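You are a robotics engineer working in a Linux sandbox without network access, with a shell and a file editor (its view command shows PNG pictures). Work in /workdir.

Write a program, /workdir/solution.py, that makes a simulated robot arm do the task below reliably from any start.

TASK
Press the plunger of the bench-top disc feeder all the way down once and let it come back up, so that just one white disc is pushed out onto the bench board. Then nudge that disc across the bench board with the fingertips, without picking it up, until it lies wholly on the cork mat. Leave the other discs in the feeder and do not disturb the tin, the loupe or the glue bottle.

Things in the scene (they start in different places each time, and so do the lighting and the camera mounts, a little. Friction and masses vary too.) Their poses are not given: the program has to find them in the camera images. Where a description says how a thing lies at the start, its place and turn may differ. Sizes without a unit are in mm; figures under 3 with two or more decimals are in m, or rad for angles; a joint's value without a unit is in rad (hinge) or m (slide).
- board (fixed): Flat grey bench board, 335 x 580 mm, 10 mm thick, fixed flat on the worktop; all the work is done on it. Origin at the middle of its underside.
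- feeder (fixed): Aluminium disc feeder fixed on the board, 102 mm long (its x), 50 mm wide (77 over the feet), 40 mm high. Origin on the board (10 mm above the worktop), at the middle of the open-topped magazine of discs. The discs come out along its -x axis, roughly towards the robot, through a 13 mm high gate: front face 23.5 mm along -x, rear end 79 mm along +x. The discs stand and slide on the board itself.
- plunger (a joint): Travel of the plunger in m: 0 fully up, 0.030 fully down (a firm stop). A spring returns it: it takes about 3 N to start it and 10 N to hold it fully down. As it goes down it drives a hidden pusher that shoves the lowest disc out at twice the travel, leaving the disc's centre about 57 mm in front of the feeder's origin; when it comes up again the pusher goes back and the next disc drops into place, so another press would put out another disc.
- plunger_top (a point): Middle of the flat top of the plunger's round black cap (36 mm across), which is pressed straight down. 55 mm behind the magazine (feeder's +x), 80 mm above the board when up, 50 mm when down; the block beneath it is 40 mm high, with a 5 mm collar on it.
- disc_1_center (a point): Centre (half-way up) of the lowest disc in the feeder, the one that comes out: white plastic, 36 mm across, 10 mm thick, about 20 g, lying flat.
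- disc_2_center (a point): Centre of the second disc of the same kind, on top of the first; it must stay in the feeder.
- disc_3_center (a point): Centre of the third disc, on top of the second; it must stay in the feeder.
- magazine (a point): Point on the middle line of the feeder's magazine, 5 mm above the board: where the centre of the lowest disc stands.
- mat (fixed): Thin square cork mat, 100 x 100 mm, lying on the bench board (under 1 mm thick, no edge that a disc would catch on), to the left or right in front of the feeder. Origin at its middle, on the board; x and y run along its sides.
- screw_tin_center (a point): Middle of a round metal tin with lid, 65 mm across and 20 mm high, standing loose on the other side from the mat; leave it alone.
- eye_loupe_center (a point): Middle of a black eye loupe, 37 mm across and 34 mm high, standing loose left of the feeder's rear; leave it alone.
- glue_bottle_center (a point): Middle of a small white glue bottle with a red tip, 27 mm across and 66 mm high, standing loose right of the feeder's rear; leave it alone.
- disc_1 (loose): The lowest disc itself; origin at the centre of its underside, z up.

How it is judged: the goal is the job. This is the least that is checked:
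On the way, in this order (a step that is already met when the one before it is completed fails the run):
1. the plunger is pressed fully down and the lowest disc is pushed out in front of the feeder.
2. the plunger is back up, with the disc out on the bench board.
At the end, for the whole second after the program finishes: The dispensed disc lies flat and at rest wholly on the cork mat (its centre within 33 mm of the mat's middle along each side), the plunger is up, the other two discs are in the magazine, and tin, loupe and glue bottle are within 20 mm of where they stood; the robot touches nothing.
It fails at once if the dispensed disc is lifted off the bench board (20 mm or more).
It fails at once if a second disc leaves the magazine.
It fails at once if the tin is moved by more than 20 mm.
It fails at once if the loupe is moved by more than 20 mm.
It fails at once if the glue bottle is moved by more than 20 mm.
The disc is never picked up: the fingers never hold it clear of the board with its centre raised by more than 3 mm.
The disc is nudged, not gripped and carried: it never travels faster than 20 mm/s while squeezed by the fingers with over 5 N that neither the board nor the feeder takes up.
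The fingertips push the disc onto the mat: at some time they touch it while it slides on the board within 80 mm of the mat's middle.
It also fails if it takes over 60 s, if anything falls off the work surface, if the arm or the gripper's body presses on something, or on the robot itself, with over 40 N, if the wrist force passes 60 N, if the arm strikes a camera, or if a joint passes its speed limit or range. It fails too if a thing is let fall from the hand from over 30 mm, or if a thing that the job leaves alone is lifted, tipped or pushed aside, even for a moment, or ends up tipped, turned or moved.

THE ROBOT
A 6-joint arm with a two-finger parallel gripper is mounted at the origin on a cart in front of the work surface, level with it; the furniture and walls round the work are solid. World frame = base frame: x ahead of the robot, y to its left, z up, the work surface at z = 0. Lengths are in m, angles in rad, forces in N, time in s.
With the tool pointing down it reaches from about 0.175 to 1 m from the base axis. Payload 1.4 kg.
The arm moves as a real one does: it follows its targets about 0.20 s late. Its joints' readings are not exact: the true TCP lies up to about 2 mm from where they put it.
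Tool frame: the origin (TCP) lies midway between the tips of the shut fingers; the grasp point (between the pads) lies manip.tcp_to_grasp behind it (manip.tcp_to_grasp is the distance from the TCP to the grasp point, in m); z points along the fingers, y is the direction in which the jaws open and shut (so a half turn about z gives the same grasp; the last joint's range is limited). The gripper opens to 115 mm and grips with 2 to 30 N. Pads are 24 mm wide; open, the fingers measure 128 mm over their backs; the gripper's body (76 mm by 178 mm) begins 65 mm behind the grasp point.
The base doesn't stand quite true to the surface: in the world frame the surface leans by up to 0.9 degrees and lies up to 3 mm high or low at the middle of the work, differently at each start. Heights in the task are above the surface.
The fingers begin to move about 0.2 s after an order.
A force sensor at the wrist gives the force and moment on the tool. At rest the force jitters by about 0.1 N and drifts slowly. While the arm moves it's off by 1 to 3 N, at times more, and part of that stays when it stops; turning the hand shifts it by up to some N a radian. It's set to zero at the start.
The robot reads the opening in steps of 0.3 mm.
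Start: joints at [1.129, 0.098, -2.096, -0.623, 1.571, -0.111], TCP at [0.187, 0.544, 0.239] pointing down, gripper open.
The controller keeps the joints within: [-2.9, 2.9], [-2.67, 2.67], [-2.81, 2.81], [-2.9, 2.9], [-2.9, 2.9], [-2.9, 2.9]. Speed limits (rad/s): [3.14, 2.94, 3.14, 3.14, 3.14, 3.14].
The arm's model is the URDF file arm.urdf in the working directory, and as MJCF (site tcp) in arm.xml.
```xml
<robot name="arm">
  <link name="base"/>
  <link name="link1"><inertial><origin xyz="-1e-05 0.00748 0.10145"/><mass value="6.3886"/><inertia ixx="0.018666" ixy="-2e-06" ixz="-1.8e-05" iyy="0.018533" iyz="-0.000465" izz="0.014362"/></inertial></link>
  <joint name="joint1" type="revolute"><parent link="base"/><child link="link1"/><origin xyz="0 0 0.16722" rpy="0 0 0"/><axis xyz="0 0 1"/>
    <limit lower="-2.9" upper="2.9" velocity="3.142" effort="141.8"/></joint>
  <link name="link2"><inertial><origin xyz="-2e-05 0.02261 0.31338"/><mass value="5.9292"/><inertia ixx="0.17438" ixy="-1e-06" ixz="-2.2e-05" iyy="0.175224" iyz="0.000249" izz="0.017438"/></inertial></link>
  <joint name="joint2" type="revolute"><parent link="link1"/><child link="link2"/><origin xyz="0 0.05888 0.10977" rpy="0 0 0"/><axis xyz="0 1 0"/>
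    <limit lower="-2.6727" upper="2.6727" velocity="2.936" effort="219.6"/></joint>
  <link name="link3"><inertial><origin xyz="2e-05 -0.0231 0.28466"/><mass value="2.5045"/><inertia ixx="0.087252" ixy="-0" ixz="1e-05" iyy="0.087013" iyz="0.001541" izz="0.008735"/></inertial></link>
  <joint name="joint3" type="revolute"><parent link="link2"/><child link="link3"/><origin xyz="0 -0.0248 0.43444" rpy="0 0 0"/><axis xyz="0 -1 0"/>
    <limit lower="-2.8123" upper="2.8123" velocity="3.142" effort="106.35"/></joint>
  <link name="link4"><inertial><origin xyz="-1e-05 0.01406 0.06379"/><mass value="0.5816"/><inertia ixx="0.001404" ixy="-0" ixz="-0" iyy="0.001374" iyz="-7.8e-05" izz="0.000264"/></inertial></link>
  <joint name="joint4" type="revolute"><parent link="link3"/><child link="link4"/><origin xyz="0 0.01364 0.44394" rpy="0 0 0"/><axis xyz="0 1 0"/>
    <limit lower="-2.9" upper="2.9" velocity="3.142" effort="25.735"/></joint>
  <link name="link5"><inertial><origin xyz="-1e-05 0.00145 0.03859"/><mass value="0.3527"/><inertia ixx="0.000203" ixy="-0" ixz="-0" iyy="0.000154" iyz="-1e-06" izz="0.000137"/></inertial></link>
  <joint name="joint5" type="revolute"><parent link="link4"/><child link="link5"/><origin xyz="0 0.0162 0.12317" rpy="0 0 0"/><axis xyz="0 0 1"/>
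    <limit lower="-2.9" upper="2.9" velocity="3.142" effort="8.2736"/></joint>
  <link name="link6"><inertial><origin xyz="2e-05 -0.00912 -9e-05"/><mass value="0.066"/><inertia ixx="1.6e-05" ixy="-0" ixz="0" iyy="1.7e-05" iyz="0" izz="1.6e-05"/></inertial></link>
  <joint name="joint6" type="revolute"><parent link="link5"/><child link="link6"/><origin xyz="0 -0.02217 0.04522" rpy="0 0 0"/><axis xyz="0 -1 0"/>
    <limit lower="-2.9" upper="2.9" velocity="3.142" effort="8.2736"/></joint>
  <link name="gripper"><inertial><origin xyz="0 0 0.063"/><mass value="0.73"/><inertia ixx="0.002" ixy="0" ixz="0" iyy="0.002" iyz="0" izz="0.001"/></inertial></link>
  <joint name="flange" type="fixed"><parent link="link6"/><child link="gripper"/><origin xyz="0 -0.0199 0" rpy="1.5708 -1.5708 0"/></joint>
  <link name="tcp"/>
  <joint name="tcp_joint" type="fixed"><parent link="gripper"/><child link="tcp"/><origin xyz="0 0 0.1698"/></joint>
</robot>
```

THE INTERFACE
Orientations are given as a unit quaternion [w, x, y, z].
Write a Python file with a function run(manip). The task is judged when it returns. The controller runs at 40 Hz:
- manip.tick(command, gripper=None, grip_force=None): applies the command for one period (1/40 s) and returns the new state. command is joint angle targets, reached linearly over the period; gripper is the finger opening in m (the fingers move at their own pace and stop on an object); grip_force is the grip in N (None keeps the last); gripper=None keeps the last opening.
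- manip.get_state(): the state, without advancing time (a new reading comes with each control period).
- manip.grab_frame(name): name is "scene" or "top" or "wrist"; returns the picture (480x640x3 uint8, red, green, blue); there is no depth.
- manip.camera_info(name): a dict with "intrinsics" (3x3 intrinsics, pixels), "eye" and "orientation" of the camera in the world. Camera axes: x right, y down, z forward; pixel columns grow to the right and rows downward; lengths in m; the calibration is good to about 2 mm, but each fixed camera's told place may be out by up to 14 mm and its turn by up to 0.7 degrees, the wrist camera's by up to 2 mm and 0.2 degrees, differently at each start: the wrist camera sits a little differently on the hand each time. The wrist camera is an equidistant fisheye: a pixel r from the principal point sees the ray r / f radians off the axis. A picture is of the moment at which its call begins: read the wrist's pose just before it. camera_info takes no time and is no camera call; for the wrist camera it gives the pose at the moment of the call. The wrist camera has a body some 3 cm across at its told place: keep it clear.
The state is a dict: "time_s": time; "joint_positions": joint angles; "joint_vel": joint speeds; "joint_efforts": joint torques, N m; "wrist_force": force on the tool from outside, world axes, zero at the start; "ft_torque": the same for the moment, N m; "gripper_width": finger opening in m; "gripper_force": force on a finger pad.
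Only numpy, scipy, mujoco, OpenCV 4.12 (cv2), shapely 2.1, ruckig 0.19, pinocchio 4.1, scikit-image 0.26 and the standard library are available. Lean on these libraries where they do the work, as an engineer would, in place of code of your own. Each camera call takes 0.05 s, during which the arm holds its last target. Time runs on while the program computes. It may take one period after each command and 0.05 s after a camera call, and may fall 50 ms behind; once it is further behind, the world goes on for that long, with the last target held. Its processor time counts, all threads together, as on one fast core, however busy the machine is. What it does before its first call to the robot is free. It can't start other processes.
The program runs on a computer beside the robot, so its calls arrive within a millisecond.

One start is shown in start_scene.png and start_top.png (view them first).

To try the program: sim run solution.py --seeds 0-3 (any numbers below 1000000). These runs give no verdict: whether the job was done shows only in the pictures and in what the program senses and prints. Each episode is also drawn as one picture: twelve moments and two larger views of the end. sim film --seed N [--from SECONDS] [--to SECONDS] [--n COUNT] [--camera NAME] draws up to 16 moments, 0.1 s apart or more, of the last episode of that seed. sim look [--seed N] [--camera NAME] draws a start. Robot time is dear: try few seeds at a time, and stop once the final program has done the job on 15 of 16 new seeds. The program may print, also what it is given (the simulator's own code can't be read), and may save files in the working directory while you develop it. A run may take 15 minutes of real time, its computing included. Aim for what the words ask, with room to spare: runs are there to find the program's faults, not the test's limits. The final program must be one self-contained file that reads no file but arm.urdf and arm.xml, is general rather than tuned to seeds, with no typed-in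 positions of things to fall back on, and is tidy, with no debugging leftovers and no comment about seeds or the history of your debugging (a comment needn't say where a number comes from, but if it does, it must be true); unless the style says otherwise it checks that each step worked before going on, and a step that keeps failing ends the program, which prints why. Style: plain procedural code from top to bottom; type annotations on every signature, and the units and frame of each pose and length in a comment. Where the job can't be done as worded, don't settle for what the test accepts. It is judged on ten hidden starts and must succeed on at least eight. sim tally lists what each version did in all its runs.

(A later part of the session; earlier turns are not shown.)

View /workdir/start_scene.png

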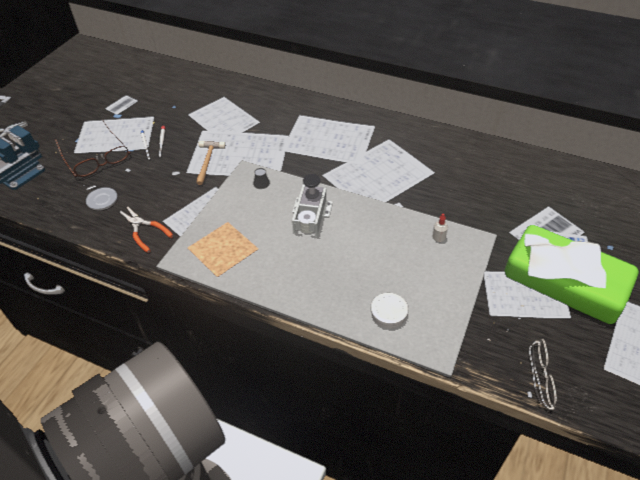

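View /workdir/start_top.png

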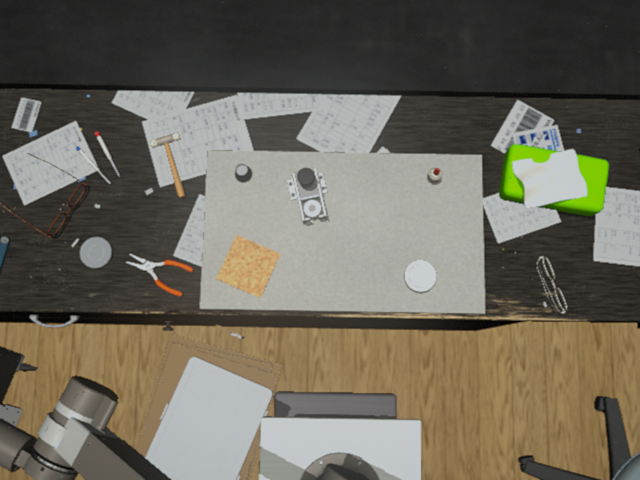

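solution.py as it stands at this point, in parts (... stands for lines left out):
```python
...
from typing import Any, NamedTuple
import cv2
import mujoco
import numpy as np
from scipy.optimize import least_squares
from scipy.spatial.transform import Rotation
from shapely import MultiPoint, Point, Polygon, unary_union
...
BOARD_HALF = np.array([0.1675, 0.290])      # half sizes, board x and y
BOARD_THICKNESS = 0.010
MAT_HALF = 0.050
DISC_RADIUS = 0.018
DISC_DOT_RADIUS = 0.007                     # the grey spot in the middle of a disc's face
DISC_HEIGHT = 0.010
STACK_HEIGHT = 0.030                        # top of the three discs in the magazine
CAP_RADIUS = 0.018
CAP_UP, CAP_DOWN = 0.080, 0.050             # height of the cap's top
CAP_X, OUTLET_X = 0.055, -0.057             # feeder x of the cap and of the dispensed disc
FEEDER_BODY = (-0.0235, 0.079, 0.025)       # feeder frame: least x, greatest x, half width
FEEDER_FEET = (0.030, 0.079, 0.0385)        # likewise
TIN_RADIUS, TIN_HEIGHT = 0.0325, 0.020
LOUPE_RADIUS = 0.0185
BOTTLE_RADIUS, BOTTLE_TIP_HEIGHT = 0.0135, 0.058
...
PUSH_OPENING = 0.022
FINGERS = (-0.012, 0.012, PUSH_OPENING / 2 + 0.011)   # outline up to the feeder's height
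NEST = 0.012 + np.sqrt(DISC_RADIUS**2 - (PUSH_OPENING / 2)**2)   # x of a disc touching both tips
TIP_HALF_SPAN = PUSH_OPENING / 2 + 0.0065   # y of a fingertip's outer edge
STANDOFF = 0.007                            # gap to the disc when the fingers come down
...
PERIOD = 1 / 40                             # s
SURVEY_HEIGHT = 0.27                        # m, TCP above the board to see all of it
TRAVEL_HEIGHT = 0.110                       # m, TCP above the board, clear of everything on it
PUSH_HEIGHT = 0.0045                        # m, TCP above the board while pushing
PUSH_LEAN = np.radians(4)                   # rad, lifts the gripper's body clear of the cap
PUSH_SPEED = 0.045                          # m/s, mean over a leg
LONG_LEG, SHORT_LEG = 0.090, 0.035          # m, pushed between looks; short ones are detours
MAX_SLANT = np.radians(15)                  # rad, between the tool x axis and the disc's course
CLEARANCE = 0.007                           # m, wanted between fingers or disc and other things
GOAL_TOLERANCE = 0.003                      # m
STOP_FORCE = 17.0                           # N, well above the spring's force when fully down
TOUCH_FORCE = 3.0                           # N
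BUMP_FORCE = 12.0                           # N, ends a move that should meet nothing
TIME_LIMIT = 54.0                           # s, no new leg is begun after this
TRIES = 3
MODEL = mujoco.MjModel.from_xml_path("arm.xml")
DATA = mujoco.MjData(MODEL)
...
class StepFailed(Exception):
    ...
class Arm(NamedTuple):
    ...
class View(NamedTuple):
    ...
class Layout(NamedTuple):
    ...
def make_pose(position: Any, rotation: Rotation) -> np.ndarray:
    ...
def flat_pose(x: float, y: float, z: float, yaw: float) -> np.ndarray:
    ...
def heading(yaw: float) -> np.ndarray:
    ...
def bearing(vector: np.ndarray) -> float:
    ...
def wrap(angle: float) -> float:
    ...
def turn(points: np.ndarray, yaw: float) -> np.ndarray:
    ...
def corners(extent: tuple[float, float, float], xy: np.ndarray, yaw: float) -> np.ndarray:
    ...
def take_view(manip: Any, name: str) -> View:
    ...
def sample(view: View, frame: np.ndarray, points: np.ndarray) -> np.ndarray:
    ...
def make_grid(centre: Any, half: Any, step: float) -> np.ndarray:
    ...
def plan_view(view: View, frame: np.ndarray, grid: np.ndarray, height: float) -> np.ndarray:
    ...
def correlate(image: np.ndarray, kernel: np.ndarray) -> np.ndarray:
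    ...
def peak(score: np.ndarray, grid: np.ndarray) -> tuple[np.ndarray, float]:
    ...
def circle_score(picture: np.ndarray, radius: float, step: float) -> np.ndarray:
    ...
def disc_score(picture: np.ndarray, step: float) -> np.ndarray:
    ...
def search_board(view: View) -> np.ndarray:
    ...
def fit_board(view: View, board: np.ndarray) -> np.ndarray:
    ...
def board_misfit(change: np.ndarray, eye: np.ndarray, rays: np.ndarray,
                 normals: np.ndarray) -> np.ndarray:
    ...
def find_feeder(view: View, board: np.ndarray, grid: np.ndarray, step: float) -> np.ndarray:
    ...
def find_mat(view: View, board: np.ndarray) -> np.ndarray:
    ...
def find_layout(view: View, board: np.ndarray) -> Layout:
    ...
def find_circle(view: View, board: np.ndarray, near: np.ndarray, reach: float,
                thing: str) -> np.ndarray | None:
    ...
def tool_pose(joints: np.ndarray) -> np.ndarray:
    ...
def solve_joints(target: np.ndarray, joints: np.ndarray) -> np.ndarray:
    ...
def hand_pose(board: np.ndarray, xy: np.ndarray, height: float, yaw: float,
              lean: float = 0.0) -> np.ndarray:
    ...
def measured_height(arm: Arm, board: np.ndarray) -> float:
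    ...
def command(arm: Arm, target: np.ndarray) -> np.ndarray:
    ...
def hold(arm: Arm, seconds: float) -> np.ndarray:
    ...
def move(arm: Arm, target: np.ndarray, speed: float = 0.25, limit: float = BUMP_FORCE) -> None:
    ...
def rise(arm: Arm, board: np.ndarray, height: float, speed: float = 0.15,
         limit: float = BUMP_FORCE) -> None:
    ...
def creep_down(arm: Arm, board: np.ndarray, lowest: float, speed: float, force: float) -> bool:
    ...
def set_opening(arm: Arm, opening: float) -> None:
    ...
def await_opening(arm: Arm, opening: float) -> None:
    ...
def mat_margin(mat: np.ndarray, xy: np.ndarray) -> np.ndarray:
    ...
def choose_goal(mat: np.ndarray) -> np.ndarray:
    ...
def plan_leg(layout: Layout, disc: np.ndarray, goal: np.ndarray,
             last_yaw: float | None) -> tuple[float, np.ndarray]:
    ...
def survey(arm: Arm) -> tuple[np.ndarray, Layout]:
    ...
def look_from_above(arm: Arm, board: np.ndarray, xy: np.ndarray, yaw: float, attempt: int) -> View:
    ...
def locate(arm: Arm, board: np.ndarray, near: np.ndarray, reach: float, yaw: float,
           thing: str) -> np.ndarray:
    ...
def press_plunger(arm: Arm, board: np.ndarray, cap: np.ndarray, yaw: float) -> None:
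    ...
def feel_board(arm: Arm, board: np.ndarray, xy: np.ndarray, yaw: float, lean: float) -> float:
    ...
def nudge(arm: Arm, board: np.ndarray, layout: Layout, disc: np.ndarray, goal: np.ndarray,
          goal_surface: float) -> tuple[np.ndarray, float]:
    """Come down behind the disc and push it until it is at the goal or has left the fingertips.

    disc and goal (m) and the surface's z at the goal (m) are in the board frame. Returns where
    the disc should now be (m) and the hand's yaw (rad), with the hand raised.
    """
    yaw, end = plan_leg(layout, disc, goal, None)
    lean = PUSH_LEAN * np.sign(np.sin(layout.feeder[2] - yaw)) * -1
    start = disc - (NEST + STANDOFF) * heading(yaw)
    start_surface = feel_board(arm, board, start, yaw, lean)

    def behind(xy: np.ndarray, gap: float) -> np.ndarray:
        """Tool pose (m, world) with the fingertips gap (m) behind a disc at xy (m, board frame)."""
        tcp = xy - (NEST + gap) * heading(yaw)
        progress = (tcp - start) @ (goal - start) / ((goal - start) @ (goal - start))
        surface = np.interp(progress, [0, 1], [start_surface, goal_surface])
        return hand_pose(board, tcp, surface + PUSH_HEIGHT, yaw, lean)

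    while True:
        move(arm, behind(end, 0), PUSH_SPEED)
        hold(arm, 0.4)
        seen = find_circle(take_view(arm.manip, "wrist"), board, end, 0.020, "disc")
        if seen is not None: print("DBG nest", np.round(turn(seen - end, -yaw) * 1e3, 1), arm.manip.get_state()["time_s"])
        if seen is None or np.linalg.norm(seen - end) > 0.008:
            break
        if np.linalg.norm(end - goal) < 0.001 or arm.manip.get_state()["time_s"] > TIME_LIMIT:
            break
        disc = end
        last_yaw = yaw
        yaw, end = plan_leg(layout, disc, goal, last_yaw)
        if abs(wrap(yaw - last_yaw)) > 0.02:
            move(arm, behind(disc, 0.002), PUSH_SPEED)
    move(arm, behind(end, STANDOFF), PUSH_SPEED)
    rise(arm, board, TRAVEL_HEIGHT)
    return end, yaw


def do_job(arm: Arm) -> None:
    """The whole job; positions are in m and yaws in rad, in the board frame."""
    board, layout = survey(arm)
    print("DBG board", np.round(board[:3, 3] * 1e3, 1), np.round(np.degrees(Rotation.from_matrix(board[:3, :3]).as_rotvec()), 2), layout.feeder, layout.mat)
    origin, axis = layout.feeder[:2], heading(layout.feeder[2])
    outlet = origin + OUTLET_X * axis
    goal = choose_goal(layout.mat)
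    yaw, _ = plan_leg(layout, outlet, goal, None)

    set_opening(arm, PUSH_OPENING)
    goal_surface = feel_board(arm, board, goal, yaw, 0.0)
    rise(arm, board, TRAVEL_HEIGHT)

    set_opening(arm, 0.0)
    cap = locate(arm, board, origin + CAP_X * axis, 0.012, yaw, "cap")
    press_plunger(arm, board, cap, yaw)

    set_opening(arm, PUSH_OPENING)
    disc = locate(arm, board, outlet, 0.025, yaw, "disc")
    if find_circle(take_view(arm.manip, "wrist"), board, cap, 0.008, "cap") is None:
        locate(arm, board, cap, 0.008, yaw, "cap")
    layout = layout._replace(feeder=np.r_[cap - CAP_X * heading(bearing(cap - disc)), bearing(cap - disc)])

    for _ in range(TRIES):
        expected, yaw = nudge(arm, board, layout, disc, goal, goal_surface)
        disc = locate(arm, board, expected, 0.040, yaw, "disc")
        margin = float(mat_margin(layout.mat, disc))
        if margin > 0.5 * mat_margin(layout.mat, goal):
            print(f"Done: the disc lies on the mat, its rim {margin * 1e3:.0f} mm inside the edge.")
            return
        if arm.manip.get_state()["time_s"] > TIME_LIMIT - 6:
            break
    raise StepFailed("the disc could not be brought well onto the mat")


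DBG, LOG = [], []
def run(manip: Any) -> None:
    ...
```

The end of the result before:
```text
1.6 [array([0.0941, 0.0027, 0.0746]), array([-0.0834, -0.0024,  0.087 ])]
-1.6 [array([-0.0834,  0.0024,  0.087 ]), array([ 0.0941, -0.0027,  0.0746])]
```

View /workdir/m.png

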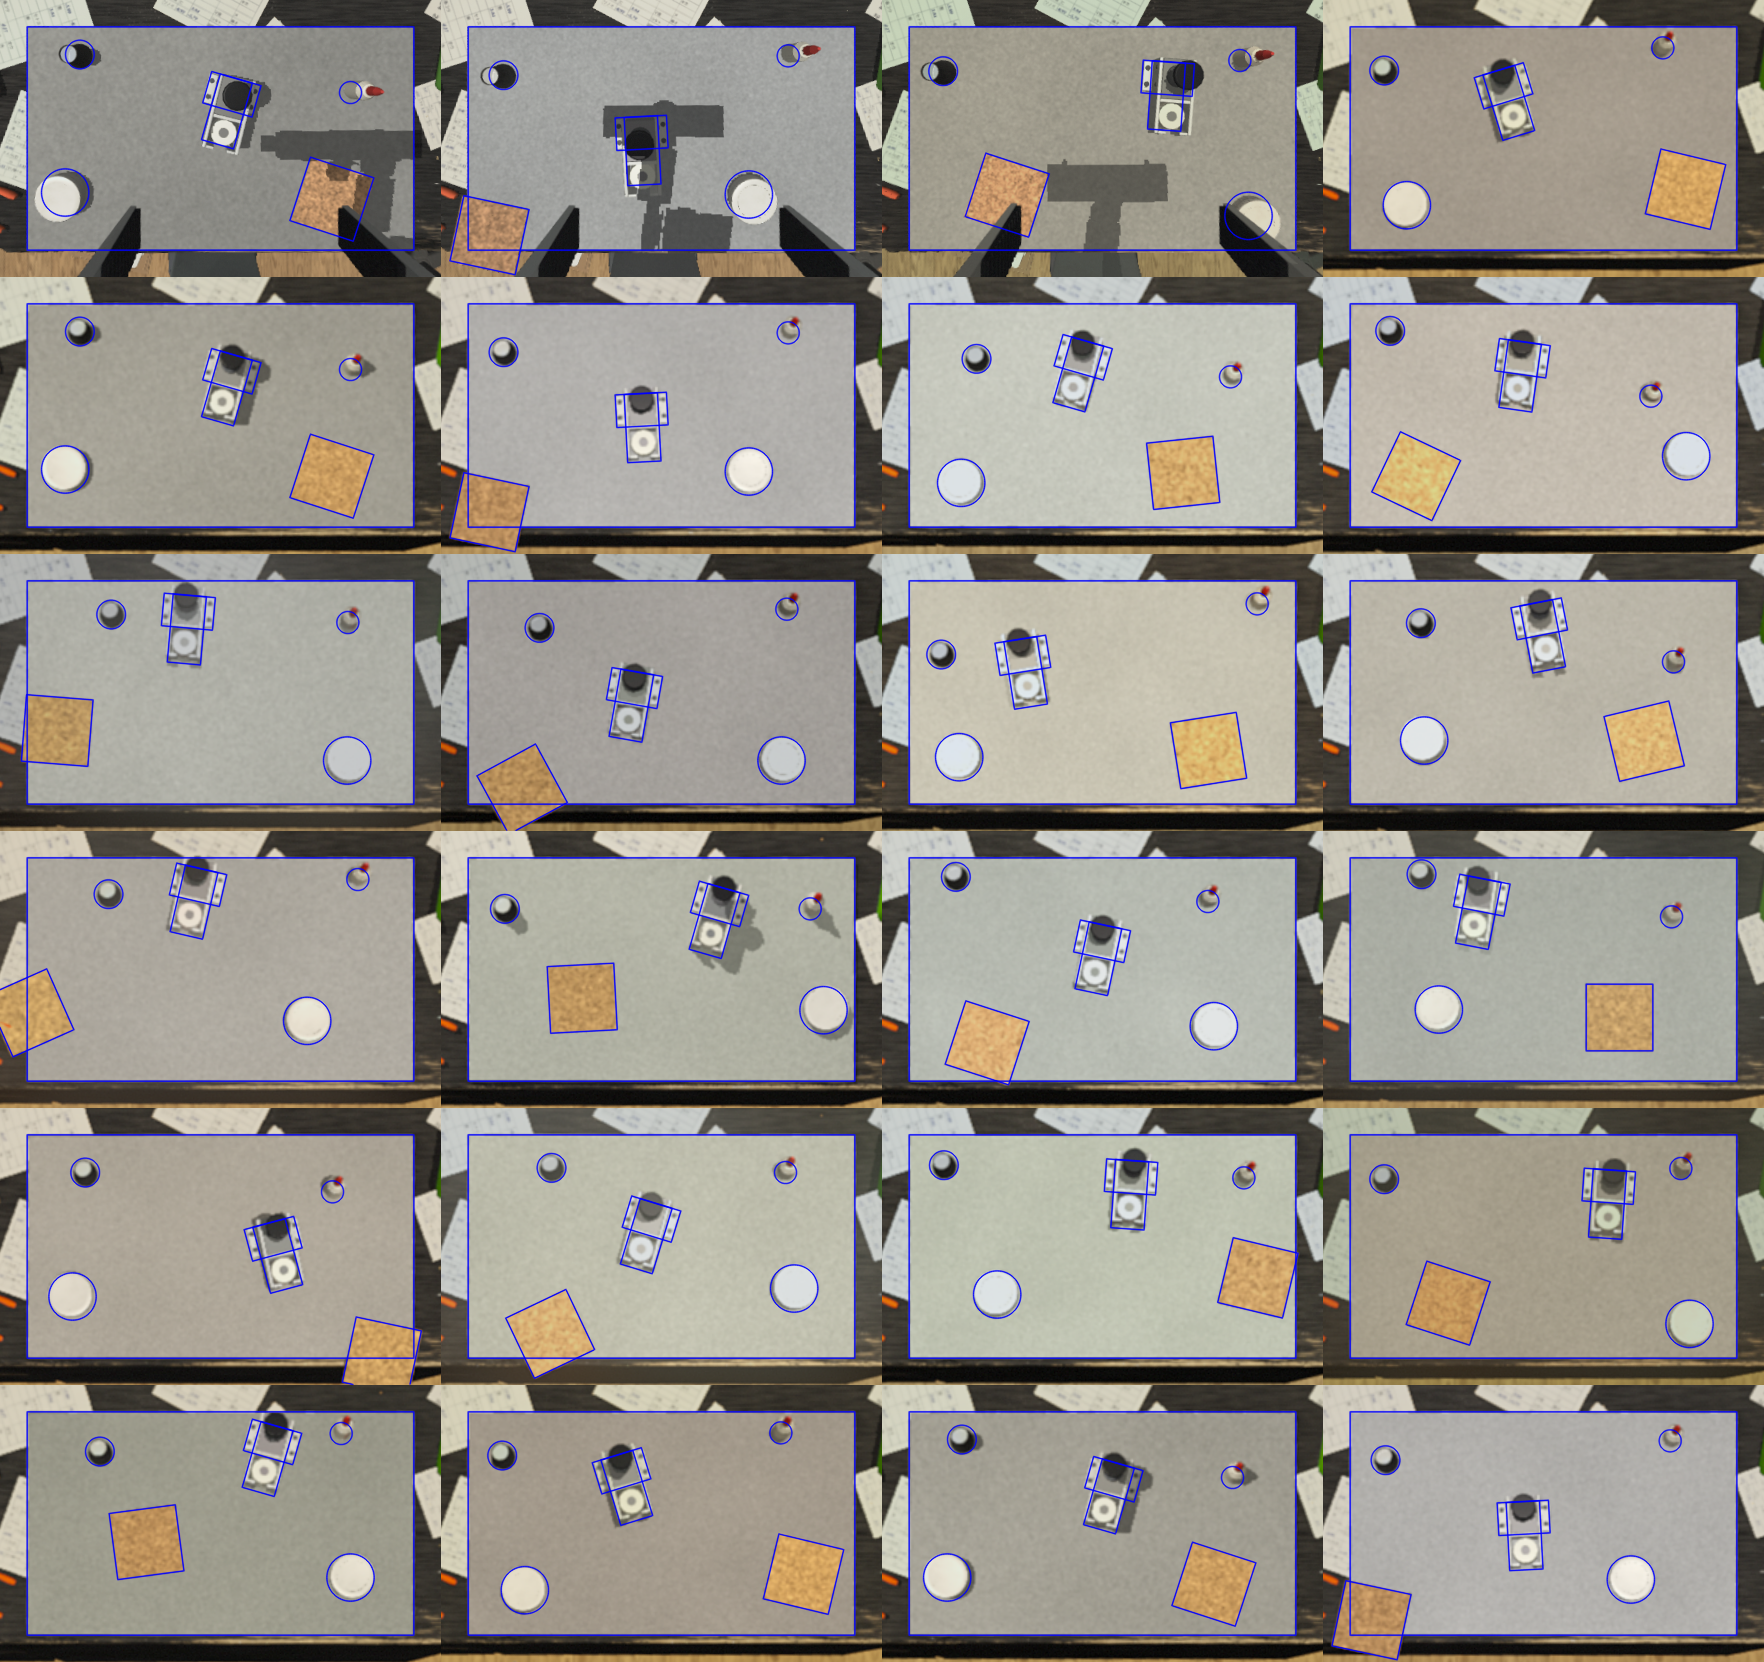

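```bash
cd /workdir; sed -i 's/np.sign(np.sin(layout.feeder\[2\] - yaw)) \* -1/np.sign(np.sin(layout.feeder[2] - yaw))/; s/goal_surface = feel_board(arm, board, goal, yaw, 0.0)/goal_surface = feel_board(arm, board, goal - NEST * heading(bearing(goal - outlet)), yaw, 0.0)/' solution.py; sim run solution.py --seeds 0
```

```text
seed 0: ran (33.47 s, 0.85 s of it while the program computed)
  peaks (forces smoothed over 0.04 s; joint_speed as a share of its limit): {'wrist_N': 30.52, 'joint_speed': 0.39}
  printed:
    DBG feeder 0.8982647061347961
    DBG mat 0.60030967 0.29504597187042236
    DBG board [531.3   0.7   9.7] [ 0.59 -0.25 -0.17] [ 0.021       0.066      -0.33161256] [-0.082       0.286      -0.07853982]
    DBG leg 8.5 77 101 [-34. 120.]
    DBG surface [-65. 241.] 2.62
    DBG cap 0.95 [1.5 3. ]
    DBG stop True 0.05195142003478779 [-19.49946766  -0.85386722  23.81021345]
    DBG disc 0.95 [-0.5 -2. ]
    DBG cap 0.91 [-1.5  0. ]
    DBG leg 8.3 81 101 [-37. 117.]
    DBG surface [-38.  50.] 2.91
    DBG disc 0.93 [ 0.5 -2. ]
    DBG nest [-1.9 -0.8] 23.725
    DBG leg 8.4 98 102 [-54. 192.]
    DBG disc 0.93 [ 1. -2.]
    DBG nest [-2.1 -0.7] 26.775
    DBG leg 62.1 102 102 [-70. 267.]
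    DBG disc 0.94 [ 1.  -1.5]
    DBG nest [-1.7 -0.7] 29.625
    DBG disc 0.93 [ 1.  -0.5]
    Done: the disc lies on the mat, its rim 14 mm inside the edge.
    DBG tag 89600
seed 0 drawn, picture: /workdir/pics/film_6_0.png
1 run
```

View /workdir/pics/film_6_0.png

```bash
cd /workdir; python -c "
import pickle,numpy as np
np.set_printoptions(precision=2,suppress=True,linewidth=150)
D,L=pickle.load(open('dev/r_89600.pkl','rb'))
for i,r in enumerate(L):
  if r[0]>6.5 and r[0]<31 and i%4==0: print(round(r[0],2),r[1:4]*1e3,(r[4:7]-r[1:4])*1e3,r[7:])
"
```

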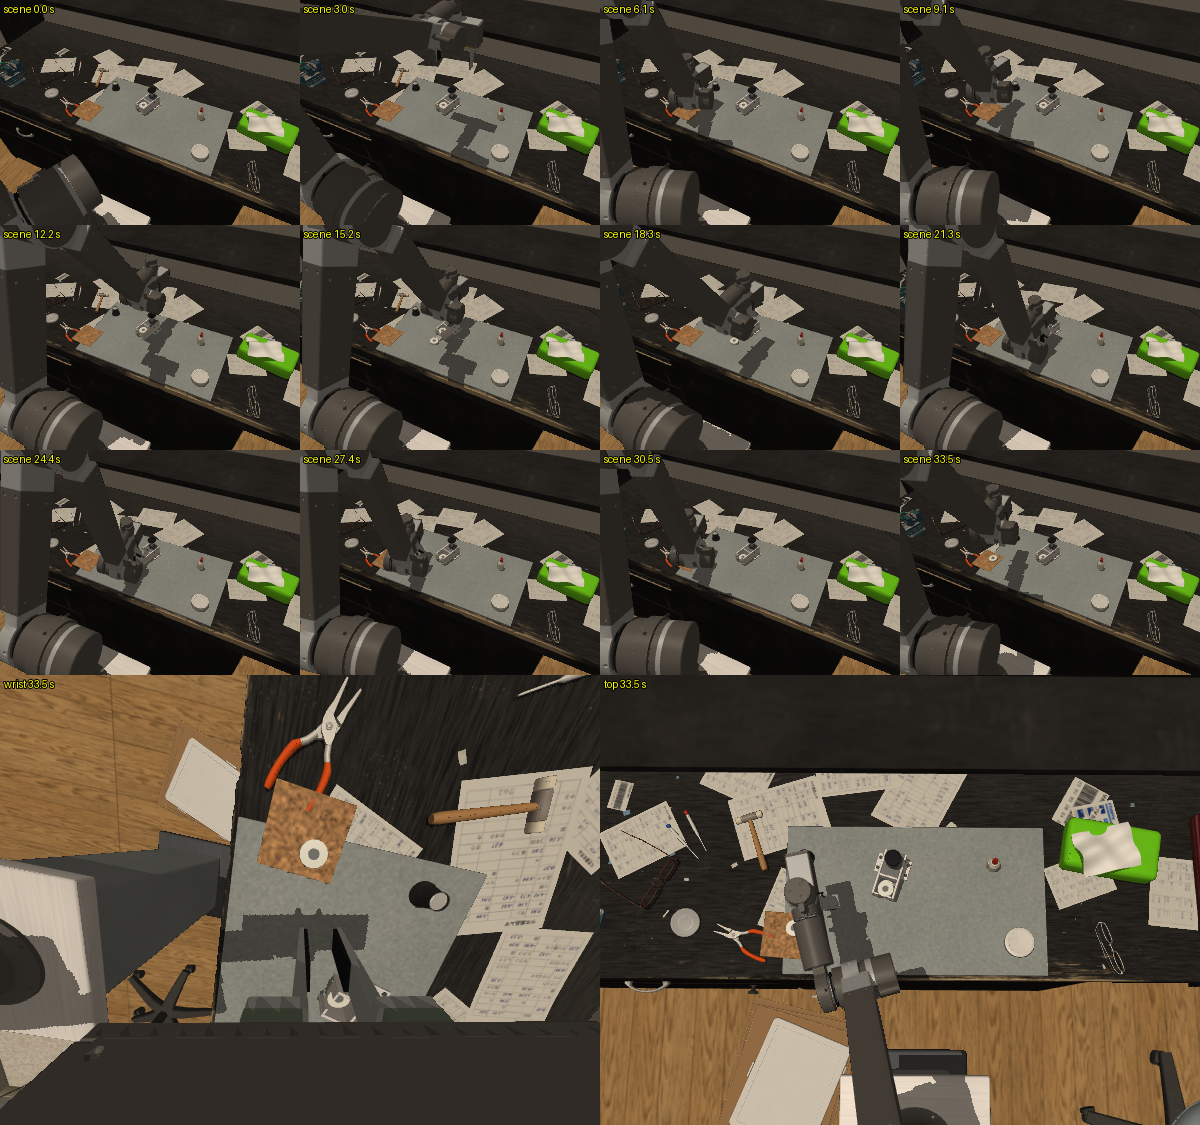

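```text
6.6 [467.21 242.06  20.92] [-0.46 -0.21  1.91] [-0.77  0.   -0.13]
6.7 [467.21 242.06  20.92] [-0.33 -0.15  0.48] [-0.38  0.43 -0.  ]
6.8 [467.21 242.06  20.92] [-0.01  0.    0.43] [-0.83  0.38 -0.02]
6.9 [467.22 242.06  20.47] [0.2  0.08 1.05] [-0.83  0.39  0.21]
7.0 [467.22 242.07  19.87] [0.26 0.1  1.45] [-0.81  0.51  0.01]
7.1 [467.22 242.07  19.27] [0.18 0.06 1.44] [-0.78  0.52  0.12]
7.2 [467.22 242.08  18.67] [0.05 0.02 1.26] [-0.67  0.53  0.01]
7.3 [467.23 242.08  18.07] [-0.   -0.02  1.15] [-0.48  0.23 -0.14]
7.4 [467.23 242.09  17.47] [-0.01 -0.02  1.13] [-0.54  0.16  0.11]
7.5 [467.23 242.1   16.87] [-0.01 -0.04  1.14] [-0.36  0.13 -0.  ]
7.6 [467.23 242.1   16.27] [-0.   -0.02  1.15] [-0.31  0.29 -0.11]
7.7 [467.24 242.11  15.67] [ 0.01 -0.02  1.16] [-0.37  0.39 -0.14]
7.8 [467.24 242.12  15.07] [-0.   -0.03  1.15] [-0.28  0.52 -0.09]
7.9 [467.24 242.12  14.47] [ 0.01 -0.03  1.14] [-0.33  0.48  0.09]
8.0 [467.25 242.13  13.87] [ 0.01 -0.04  1.16] [-0.53  0.24  0.08]
8.1 [467.25 242.13  13.27] [0.04 0.02 1.27] [-4.46 -1.82  8.27]
8.2 [467.29 242.15  15.32] [ 0.06  0.02 -0.83] [-10.59  -5.29  16.68]
8.3 [467.28 242.12  17.73] [ 0.03  0.04 -3.19] [-6.23 -3.36  8.62]
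8.4 [467.27 242.11  19.02] [-0.07  0.05 -3.88] [-0.61  0.14  0.14]
8.5 [467.27 242.1   19.45] [ 0.32  0.2  -2.38] [-0.41  0.34 -0.02]
8.6 [467.25 242.06  23.5 ] [ 0.61  0.34 -4.68] [-0.43  0.05 -0.22]
8.7 [467.21 241.96  33.46] [  0.     0.2  -13.04] [-0.66 -0.01 -0.22]
8.8 [467.14 241.8   48.99] [ -0.71   0.06 -23.68] [-0.32  0.33 -0.85]
8.9 [467.06 241.6   68.  ] [ -0.75   0.22 -31.98] [-0.58 -0.41 -0.77]
9.0 [466.97 241.4   87.41] [ -0.36   0.54 -35.73] [-0.82 -0.42  0.21]
9.1 [466.9  241.23 104.07] [  0.17   0.87 -33.87] [-0.9  -0.03 -0.27]
9.2 [466.85 241.11 115.54] [  0.01   0.91 -27.08] [-0.47 -0.4  -0.22]
9.3 [466.83 241.06 120.96] [  0.06   1.   -16.78] [-0.72 -0.07 -0.13]
9.4 [466.82 241.05 121.91] [ 0.31  1.09 -6.69] [-1.22  0.01  0.79]
9.52 [467.19 240.29 121.9 ] [-0.24  1.51 -1.51] [-0.4   0.18 -0.05]
9.62 [469.42 235.62 121.86] [-2.88  5.31 -1.57] [-0.32  0.27  0.06]
9.72 [474.61 224.76 121.77] [-7.3  13.64 -1.81] [-0.8   0.35 -0.44]
9.82 [483.13 206.95 121.63] [-12.59  25.09  -1.28] [-0.5   0.82 -0.04]
9.93 [494.75 182.65 121.43] [-18.06  37.33  -0.53] [-1.01  1.04 -0.36]
10.02 [508.8  153.26 121.18] [-22.95  48.5    0.42] [-1.06  1.95 -1.1 ]
10.12 [524.3  120.84 120.92] [-26.56  57.07   1.22] [-0.46  1.22 -0.58]
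10.22 [540.11  87.78 120.65] [-28.46  61.67   1.39] [-1.95  1.23  0.24]
10.32 [555.02  56.59 120.39] [-28.3   61.7    1.35] [-0.06  0.2  -0.15]
10.42 [567.96  29.52 120.17] [-26.04  57.14   1.31] [-0.32  0.34  0.15]
10.52 [578.09   8.34 119.99] [-21.97  48.44   1.2 ] [-0.48 -0.47  0.58]
10.62 [584.94  -5.98 119.87] [-16.67  36.77   1.02] [ 0.34 -0.81  0.15]
10.72 [588.56 -13.56 119.81] [-10.87  23.87   0.81] [ 0.12 -0.55  0.23]
10.82 [589.67 -15.88 119.79] [-5.74 12.47  0.5 ] [-0.57 -0.99 -0.07]
10.92 [589.72 -15.98 119.79] [-2.54  5.33  0.17] [-0.42 -0.47 -0.41]
11.02 [589.72 -15.98 119.79] [-1.31  2.48  0.03] [-0.46 -0.09 -0.05]
11.12 [589.72 -15.98 119.79] [-0.8   1.52  0.11] [-0.82  0.02 -0.2 ]
11.22 [589.72 -15.98 119.79] [-0.44  1.07  0.22] [-0.75  0.19 -0.22]
11.38 [590.35 -13.33 119.42] [-0.8  -2.02  0.5 ] [-0.97 -0.   -0.29]
11.48 [593.39  -0.56 117.65] [ -3.56 -14.42   2.08] [-0.84 -0.3  -0.69]
11.58 [598.27  19.98 114.79] [ -7.09 -29.32   4.05] [-0.67 -0.57  0.12]
11.68 [602.86  39.3  112.11] [ -8.14 -35.01   4.98] [-0.73 -0.95  0.52]
11.78 [605.25  49.33 110.71] [ -6.04 -27.05   3.72] [-0.57 -0.14  0.32]
11.88 [605.53  50.53 110.51] [ -2.84 -12.8    1.32] [-0.74  0.19 -0.21]
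11.98 [605.54  50.55 108.03] [-1.21 -4.44  2.39] [-0.41  0.18 -0.3 ]
12.08 [605.57  50.61 102.35] [-0.47 -1.64  7.34] [-0.47  0.37  0.02]
12.18 [605.58  50.65  98.78] [ 0.13 -0.98  8.39] [-0.57  0.13 -0.17]
12.28 [605.58  50.65  98.55] [ 0.25 -0.79  4.19] [-0.97  0.72 -0.13]
12.38 [605.58  50.65  98.55] [ 0.07 -0.64  1.  ] [-0.79  0.33 -0.05]
12.48 [605.58  50.65  98.55] [ 0.09 -0.46  0.24] [-0.72  0.27  0.11]
12.58 [605.59  50.66  97.55] [ 0.2  -0.26  1.34] [-0.5   0.32  0.14]
12.68 [605.6   50.68  95.55] [ 0.33 -0.16  3.31] [-0.55  0.2   0.07]
12.78 [605.61  50.7   93.55] [ 0.37 -0.09  4.18] [-0.42  0.5  -0.02]
12.88 [605.62  50.72  91.55] [ 0.15 -0.08  4.02] [-0.63  0.15  0.16]
12.98 [605.62  50.75  89.55] [-0.04 -0.06  3.72] [-0.26 -0.15  0.25]
13.08 [605.63  50.77  87.55] [-0.03 -0.06  3.82] [-2.93  0.25  3.58]
13.18 [605.64  50.79  85.55] [-0.05 -0.06  3.97] [-3.95  0.15  4.31]
13.28 [605.65  50.81  83.55] [-0.04 -0.05  4.02] [-4.76 -0.12  4.43]
13.38 [605.66  50.83  81.55] [-0.06 -0.05  3.97] [-5.11  0.21  5.21]
13.48 [605.67  50.85  79.55] [-0.06 -0.06  3.93] [-5.81  0.18  5.89]
13.58 [605.68  50.87  77.55] [-0.07 -0.06  3.95] [-5.75 -0.15  6.09]
13.68 [605.68  50.89  75.55] [-0.1  -0.08  3.96] [-5.96 -0.17  6.56]
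13.78 [605.69  50.91  73.55] [-0.1  -0.08  4.  ] [-6.27 -0.2   7.15]
13.88 [605.7   50.93  71.55] [-0.11 -0.06  4.02] [-7.    0.19  7.57]
13.98 [605.71  50.95  69.55] [-0.12 -0.07  4.03] [-7.81 -0.04  8.55]
14.08 [605.72  50.97  67.55] [-0.13 -0.08  4.06] [-7.47  0.04  8.54]
14.18 [605.73  50.99  65.55] [-0.14 -0.07  4.08] [-7.87 -0.02  8.88]
14.28 [605.73  51.    64.67] [-0.14 -0.08  2.99] [-8.12 -0.35  9.08]
14.38 [605.73  51.01  64.17] [-0.14 -0.07  1.86] [-7.8  -0.42  9.45]
14.48 [605.74  51.01  63.67] [-0.15 -0.07  1.36] [-8.   -0.42  9.57]
14.58 [605.74  51.02  63.17] [-0.15 -0.08  1.25] [-8.47 -0.52  9.72]
14.68 [605.74  51.02  62.67] [-0.15 -0.07  1.23] [-8.58 -0.33  9.59]
14.78 [605.74  51.03  62.17] [-0.15 -0.08  1.22] [-8.69 -0.35  9.87]
14.88 [605.74  51.03  61.67] [-0.16 -0.07  1.22] [-8.78 -0.52  9.87]
14.98 [605.75  51.04  61.17] [-0.1  -0.07  1.38] [-14.95  -0.35  18.17]
15.08 [605.75  51.04  61.17] [-0.09 -0.09  1.36] [-16.92  -0.67  20.67]
15.18 [605.75  51.04  61.17] [-0.08 -0.07  1.32] [-18.99  -0.74  23.27]
15.28 [605.75  51.04  61.17] [-0.06 -0.06  1.33] [-19.28  -0.86  23.61]
15.38 [605.75  51.04  61.17] [-0.07 -0.07  1.32] [-19.57  -0.84  23.89]
15.48 [605.75  51.04  61.3 ] [-0.06 -0.06  1.2 ] [-19.62  -0.88  23.88]
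15.58 [605.74  51.03  62.09] [-0.06 -0.07  0.41] [-19.64  -0.89  24.05]
15.68 [605.73  51.01  63.89] [-0.06 -0.03 -1.41] [-19.55  -0.9   24.  ]
15.78 [605.72  50.98  66.83] [-0.16 -0.01 -4.2 ] [-7.52 -0.63  9.81]
15.88 [605.7   50.94  70.77] [-0.16  0.02 -6.95] [-4.83 -0.73  8.84]
15.98 [605.68  50.89  75.45] [-0.13  0.06 -8.86] [-4.09 -0.72  7.66]
16.08 [605.66  50.84  80.5 ] [ -0.1    0.07 -10.03] [-3.26 -1.33  6.92]
16.18 [605.64  50.79  85.49] [ -0.07   0.09 -10.47] [-2.75 -1.55  5.67]
16.27 [605.62  50.74  90.02] [ -0.07   0.1  -10.18] [-1.92 -1.92  4.55]
16.38 [605.61  50.7   93.73] [-0.04  0.11 -9.05] [-1.35 -2.75  3.52]
16.48 [605.59  50.68  96.38] [-0.02  0.11 -7.09] [-0.65 -2.54  2.8 ]
16.58 [605.59  50.66  97.91] [-0.06  0.49 -4.87] [-0.4   0.11  0.29]
16.68 [605.58  50.65  98.49] [-0.54  0.67 -3.3 ] [-0.77  0.46  0.06]
16.77 [605.58  50.65  98.58] [-0.52  0.62 -1.89] [-0.74  0.27 -0.18]
16.88 [605.57  50.62 101.51] [-0.37  0.56 -3.95] [-0.37  0.17 -0.06]
16.98 [605.54  50.54 109.54] [ -0.52   0.42 -10.91] [-0.73 -0.01 -0.4 ]
17.08 [605.5   50.46 117.58] [ -0.78   0.3  -14.93] [-0.26  0.05  0.06]
17.18 [605.49  50.43 120.51] [ -0.2    0.19 -10.1 ] [-0.75  0.28  0.13]
17.3 [604.62  50.21 120.54] [ 1.78  0.29 -1.57] [-0.87  0.32  0.25]
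17.4 [596.57  48.25 120.48] [9.59 2.11 0.52] [-0.51  0.    0.01]
17.5 [578.07  43.74 120.36] [24.5   5.66  0.19] [ 0.03  0.34 -0.32]
17.6 [551.81  37.34 120.18] [39.53  9.36 -0.64] [ 0.09  0.82 -0.95]
17.7 [523.84  30.52 119.98] [48.22 11.54 -0.89] [-0.99  0.35 -0.09]
17.8 [500.85  24.92 119.83] [46.74 11.15 -0.63] [-0.15 -0.1   0.59]
17.9 [487.55  21.68 119.74] [34.94  8.44 -0.38] [-0.79  0.83 -0.35]
18.0 [483.97  20.8  119.71] [18.36  4.65 -0.19] [-1.77  0.63 -0.32]
18.1 [483.93  20.79 119.71] [6.68 1.94 0.07] [-1.61 -0.16 -0.03]
18.2 [483.93  20.79 119.71] [2.99 0.66 0.45] [-0.99 -0.2  -0.38]
18.3 [483.93  20.79 119.71] [2.17 0.21 0.26] [-0.23 -0.05  0.  ]
18.5 [483.95  20.85 119.71] [ 0.5   0.06 -0.49] [-0.55 -0.06  0.16]
18.6 [485.27  25.23 119.76] [-1.01 -4.34 -0.31] [-0.65  0.15  0.17]
18.7 [488.7   36.65 119.9 ] [ -3.44 -14.55   0.48] [-0.4  -0.52 -0.2 ]
18.8 [491.76  46.84 120.01] [ -4.03 -18.61   1.53] [-0.75  0.42  0.54]
18.9 [492.52  49.37 120.04] [ -2.67 -11.93   0.95] [-0.42  0.49 -0.1 ]
19.0 [492.52  49.38 118.87] [-1.59 -4.97  1.  ] [-1.07 -0.08 -0.25]
19.1 [492.55  49.45 112.39] [-0.68 -1.87  7.01] [-0.87  0.31  0.17]
19.2 [492.61  49.58  99.51] [ 0.54 -0.96 18.12] [-1.18  0.32  0.75]
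19.3 [492.68  49.76  82.32] [ 1.21 -0.77 28.23] [-1.56  0.18  0.49]
19.4 [492.76  49.94  64.61] [ 1.2  -0.71 32.9 ] [-0.9  -0.15 -0.49]
19.5 [492.82  50.09  50.36] [ 0.86 -0.67 30.6 ] [-0.7   0.38  0.04]
19.6 [492.85  50.17  42.24] [-0.33 -0.59 21.63] [-0.48  0.49 -0.79]
19.7 [492.86  50.19  40.07] [-1.76 -0.48  9.94] [-0.87 -0.11 -0.78]
19.8 [492.86  50.19  39.85] [-2.05 -0.36  2.5 ] [-1.09  0.33 -0.54]
19.9 [492.87  50.21  38.06] [-0.92 -0.26  2.68] [-1.24  0.12 -0.08]
20.0 [492.89  50.25  34.12] [ 0.45 -0.18  6.81] [-0.77  0.37  0.22]
20.1 [492.91  50.31  28.87] [ 1.01 -0.13 10.21] [-0.68 -0.    0.22]
20.2 [492.93  50.36  23.82] [ 0.72 -0.1  10.64] [-0.9   0.06  0.28]
20.3 [492.95  50.39  20.38] [ 0.16 -0.09  8.27] [-0.82  0.44  0.18]
20.4 [492.95  50.41  19.11] [-0.35 -0.05  4.38] [-0.83  0.2   0.14]
20.5 [492.95  50.41  19.06] [-0.49 -0.02  1.33] [-0.78  0.1  -0.31]
20.6 [492.95  50.41  19.06] [-0.28 -0.02  0.38] [-0.53  0.23 -0.05]
20.7 [492.95  50.41  19.06] [ 0.06 -0.01  0.49] [-0.55  0.29 -0.19]
20.8 [492.96  50.41  18.46] [ 0.24 -0.    1.2 ] [-0.69  0.27  0.11]
20.9 [492.96  50.42  17.86] [ 0.27 -0.01  1.51] [-0.84  0.25 -0.08]
21.0 [492.96  50.43  17.26] [ 0.17 -0.    1.41] [-0.99  0.23  0.12]
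21.1 [492.97  50.43  16.66] [ 0.04 -0.02  1.23] [-0.76  0.29  0.14]
21.2 [492.97  50.44  16.06] [-0.01 -0.01  1.14] [-0.9   0.27  0.3 ]
21.3 [492.97  50.45  15.46] [-0.02 -0.02  1.13] [-1.02  0.59  0.08]
21.4 [492.97  50.45  14.86] [-0.01 -0.01  1.15] [-0.8   0.52  0.26]
21.5 [492.98  50.46  14.26] [ 0.01 -0.01  1.16] [-0.87  0.51 -0.07]
21.6 [492.98  50.46  13.66] [-0.01 -0.01  1.16] [-0.67  0.38 -0.05]
21.7 [492.98  50.47  13.06] [ 0.02 -0.03  1.17] [-1.65  0.29  2.01]
21.8 [493.05  50.45  14.46] [ 0.06  0.   -0.34] [-11.15   0.33  15.56]
21.9 [493.04  50.43  16.05] [ 0.09  0.02 -1.9 ] [-9.71  0.2  13.29]
22.0 [493.03  50.42  17.37] [-0.04  0.05 -3.02] [-0.9   0.56 -0.01]
22.1 [493.03  50.45  17.46] [ 0.17  0.01 -1.97] [-0.89  0.17  0.16]
22.2 [492.99  51.05  17.46] [ 0.68 -0.59 -0.53] [-0.81  0.32 -0.23]
22.3 [492.87  52.97  17.48] [ 0.67 -2.37 -0.02] [-0.79  0.41 -0.13]
22.4 [492.65  56.46  17.51] [ 0.5  -4.85 -0.11] [-0.98  0.45 -0.07]
22.5 [492.33  61.38  17.55] [ 0.48 -7.45 -0.23] [-0.85  0.06  0.04]
22.6 [491.95  67.32  17.61] [ 0.31 -9.7  -0.34] [-1.3  -0.13  0.17]
22.7 [491.54  73.67  17.66] [  0.06 -11.12  -0.45] [-0.71  0.13  0.08]
22.8 [491.15  79.77  17.71] [  0.17 -11.47  -0.4 ] [-0.88  0.45 -0.26]
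22.9 [490.82  85.    17.76] [  0.48 -10.66  -0.18] [-0.85  0.49  0.04]
23.0 [490.57  88.87  17.79] [ 0.58 -8.82  0.  ] [-1.32 -0.1   0.13]
23.1 [490.42  91.17  17.81] [ 0.49 -6.32  0.12] [-1.07  0.41  0.05]
23.2 [490.36  92.06  17.82] [ 0.35 -3.69  0.22] [-1.53  0.57 -0.1 ]
23.3 [490.36  92.14  17.82] [ 0.26 -1.67  0.3 ] [-0.9   0.37  0.06]
23.4 [490.36  92.14  17.82] [ 0.23 -0.72  0.34] [-0.86  0.2  -0.07]
23.5 [490.36  92.14  17.82] [ 0.19 -0.37  0.33] [-0.86  0.33 -0.12]
23.6 [490.36  92.14  17.82] [ 0.18 -0.26  0.33] [-0.78  0.16 -0.07]
23.75 [490.36  92.14  17.82] [ 0.17 -0.14  0.31] [-1.    0.11 -0.08]
23.85 [491.01  91.98  17.82] [-0.53  0.05  0.19] [-0.79  0.12  0.01]
23.95 [493.06  91.46  17.83] [-2.42  0.67  0.09] [-0.6   0.03 -0.21]
24.05 [495.76  90.79  17.84] [-4.25  1.67  0.02] [-1.49  0.58 -0.5 ]
24.15 [497.81  90.28  17.84] [-4.41  1.88 -0.02] [-1.67  0.5   0.25]
24.25 [498.46  90.11  17.84] [-2.79  1.45  0.  ] [-1.3   0.38  0.19]
24.35 [498.46  90.15  17.84] [-1.11  0.96  0.05] [-1.87 -0.1   0.36]
24.45 [498.38  90.53  17.84] [-0.36  0.38  0.03] [-2.62 -0.21  0.04]
24.55 [498.14  91.61  17.85] [-0.01 -0.74  0.  ] [-2.38  0.28 -0.04]
24.65 [497.71  93.62  17.87] [ 0.41 -2.65 -0.04] [-2.56  0.34  0.11]
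24.75 [497.06  96.66  17.89] [ 0.94 -4.95 -0.06] [-2.8   0.05 -0.13]
24.85 [496.19 100.74  17.93] [ 1.43 -6.83 -0.08] [-2.14 -0.25 -0.21]
24.95 [495.11 105.78  17.97] [ 1.84 -8.51 -0.13] [-2.2  -0.11 -0.16]
25.05 [493.85 111.65  18.01] [  2.22 -10.08  -0.19] [-2.2  -0.22 -0.13]
25.15 [492.46 118.14  18.07] [  2.52 -11.4   -0.22] [-2.34 -0.39  0.02]
25.25 [490.98 125.03  18.12] [  2.65 -12.42  -0.28] [-1.73 -1.01  0.29]
25.35 [489.48 132.05  18.18] [  2.59 -13.01  -0.36] [-2.73 -0.22  0.07]
25.45 [488.   138.93  18.23] [  2.47 -13.14  -0.36] [-2.35 -0.07 -0.16]
25.55 [486.61 145.42  18.29] [  2.58 -12.77  -0.19] [-2.06 -0.39 -0.32]
25.65 [485.35 151.29  18.33] [  2.73 -11.89   0.12] [-2.22 -0.05 -0.23]
25.75 [484.27 156.34  18.37] [  2.58 -10.63   0.26] [-2.56  0.1   0.57]
25.85 [483.4  160.42  18.41] [ 2.17 -9.07  0.2 ] [-2.22 -0.3   0.02]
25.95 [482.75 163.45  18.43] [ 1.74 -7.27  0.12] [-1.9  -0.18  0.48]
26.05 [482.32 165.46  18.45] [ 1.25 -5.38  0.03] [-2.39 -0.21  0.27]
26.15 [482.08 166.54  18.46] [ 0.81 -3.56  0.01] [-2.06 -0.44 -0.14]
26.25 [482.   166.93  18.46] [ 0.46 -2.    0.  ] [-2.31 -0.26  0.06]
26.35 [481.99 166.96  18.46] [ 0.25 -0.94  0.02] [-2.22 -0.3  -0.15]
26.45 [481.99 166.96  18.46] [ 0.11 -0.44  0.01] [-2.37 -0.35 -0.06]
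26.55 [481.99 166.96  18.46] [ 0.07 -0.25  0.01] [-2.42 -0.37 -0.12]
26.65 [481.99 166.96  18.46] [ 0.04 -0.17  0.  ] [-2.43 -0.38 -0.06]
26.8 [482.   166.96  18.46] [ 0.03 -0.08  0.01] [-2.42 -0.47 -0.1 ]
26.9 [482.54 166.56  18.46] [-0.53  0.34 -0.  ] [-2.48 -0.51 -0.06]
27.0 [483.67 165.73  18.46] [-1.55  1.21 -0.01] [-2.65 -0.26  0.19]
27.1 [484.21 165.34  18.46] [-1.6   1.6  -0.02] [-1.83  0.01 -0.26]
27.2 [484.21 165.37  18.46] [-0.75  0.95 -0.  ] [-2.73 -0.09  0.07]
27.3 [484.13 165.75  18.46] [-0.18  0.07  0.  ] [-2.14 -0.13 -0.52]
27.4 [483.9  166.83  18.47] [ 0.13 -1.12 -0.03] [-2.31 -0.04 -0.17]
27.5 [483.46 168.84  18.48] [ 0.62 -3.06 -0.05] [-2.32  0.01 -0.01]
27.6 [482.81 171.87  18.51] [ 1.15 -5.09 -0.04] [-2.56  0.02  0.05]
27.7 [481.92 175.95  18.54] [ 1.52 -6.81 -0.05] [-2.56 -0.25 -0.22]
27.8 [480.83 181.    18.58] [ 1.88 -8.48 -0.06] [-2.53 -0.11  0.06]
27.9 [479.57 186.86  18.63] [  2.21 -10.05  -0.08] [-2.21 -0.49 -0.14]
28.0 [478.16 193.35  18.68] [  2.48 -11.39  -0.09] [-2.42 -0.21  0.06]
28.1 [476.67 200.24  18.74] [  2.71 -12.39  -0.11] [-2.15 -0.29  0.19]
28.2 [475.16 207.25  18.79] [  2.84 -12.96  -0.1 ] [-2.82 -0.22 -0.34]
28.3 [473.67 214.13  18.85] [  2.9 -13.1  -0.1] [-2.62  0.17  0.09]
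28.4 [472.27 220.63  18.9 ] [  2.81 -12.73  -0.1 ] [-2.61 -0.22  0.36]
28.5 [471.   226.49  18.95] [  2.62 -11.92  -0.11] [-2.91 -0.46  0.03]
28.6 [469.91 231.54  18.99] [  2.38 -10.68  -0.07] [-2.34 -0.1  -0.58]
28.7 [469.03 235.61  19.02] [ 2.   -9.1  -0.09] [-2.4  -0.02  0.33]
28.8 [468.37 238.65  19.05] [ 1.61 -7.29 -0.08] [-2.58 -0.21  0.11]
28.9 [467.94 240.65  19.06] [ 1.21 -5.39 -0.04] [-2.59 -0.41  0.11]
29.0 [467.7  241.74  19.07] [ 0.79 -3.56 -0.03] [-2.16 -0.26  0.27]
29.1 [467.62 242.12  19.07] [ 0.45 -2.02 -0.02] [-2.34 -0.25  0.08]
29.2 [467.61 242.16  19.07] [ 0.2  -0.96 -0.02] [-2.53 -0.49 -0.01]
29.3 [467.61 242.16  19.07] [ 0.1  -0.46 -0.02] [-2.52 -0.31 -0.15]
29.4 [467.61 242.16  19.07] [ 0.04 -0.27 -0.01] [-2.5  -0.33 -0.11]
29.5 [467.61 242.16  19.07] [ 0.02 -0.17 -0.02] [-2.52 -0.18 -0.09]
29.65 [467.62 242.15  19.07] [ 0.02 -0.09 -0.01] [-2.48 -0.27 -0.32]
29.75 [467.81 241.23  19.07] [-0.19  0.86 -0.  ] [-2.39 -0.22 -0.23]
29.85 [468.35 238.74  19.05] [-0.72  3.36  0.03] [-2.41 -0.04 -0.32]
29.95 [468.89 236.24  19.03] [-0.82  4.92  0.03] [-2.53  0.19 -0.22]
30.05 [469.09 235.32  19.02] [-0.59  3.58 -0.2 ] [-2.25 -0.19 -0.15]
30.15 [469.09 235.31  19.43] [-0.53  1.48 -0.96] [-2.64 -0.07  0.2 ]
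30.25 [469.07 235.27  23.48] [-0.45  0.46 -5.04] [-2.55  0.14 -0.3 ]
30.35 [469.03 235.17  33.43] [ -0.35   0.18 -13.38] [-2.16  0.04 -0.83]
30.45 [468.96 235.01  48.96] [ -0.7    0.03 -23.76] [-2.59 -0.09 -0.89]
30.55 [468.88 234.81  67.96] [ -0.56   0.1  -31.88] [-2.54 -0.51 -0.5 ]
30.65 [468.8  234.61  87.37] [ -0.16   0.29 -35.69] [-3.01 -0.26 -0.69]
30.75 [468.72 234.44 104.01] [  0.36   0.48 -33.87] [-3.56  0.42 -0.12]
30.85 [468.67 234.32 115.48] [  0.81   0.62 -26.67] [-2.53  0.43  0.07]
30.95 [468.65 234.26 120.9 ] [  0.55   0.49 -16.52] [-2.78 -0.21  1.03]
```

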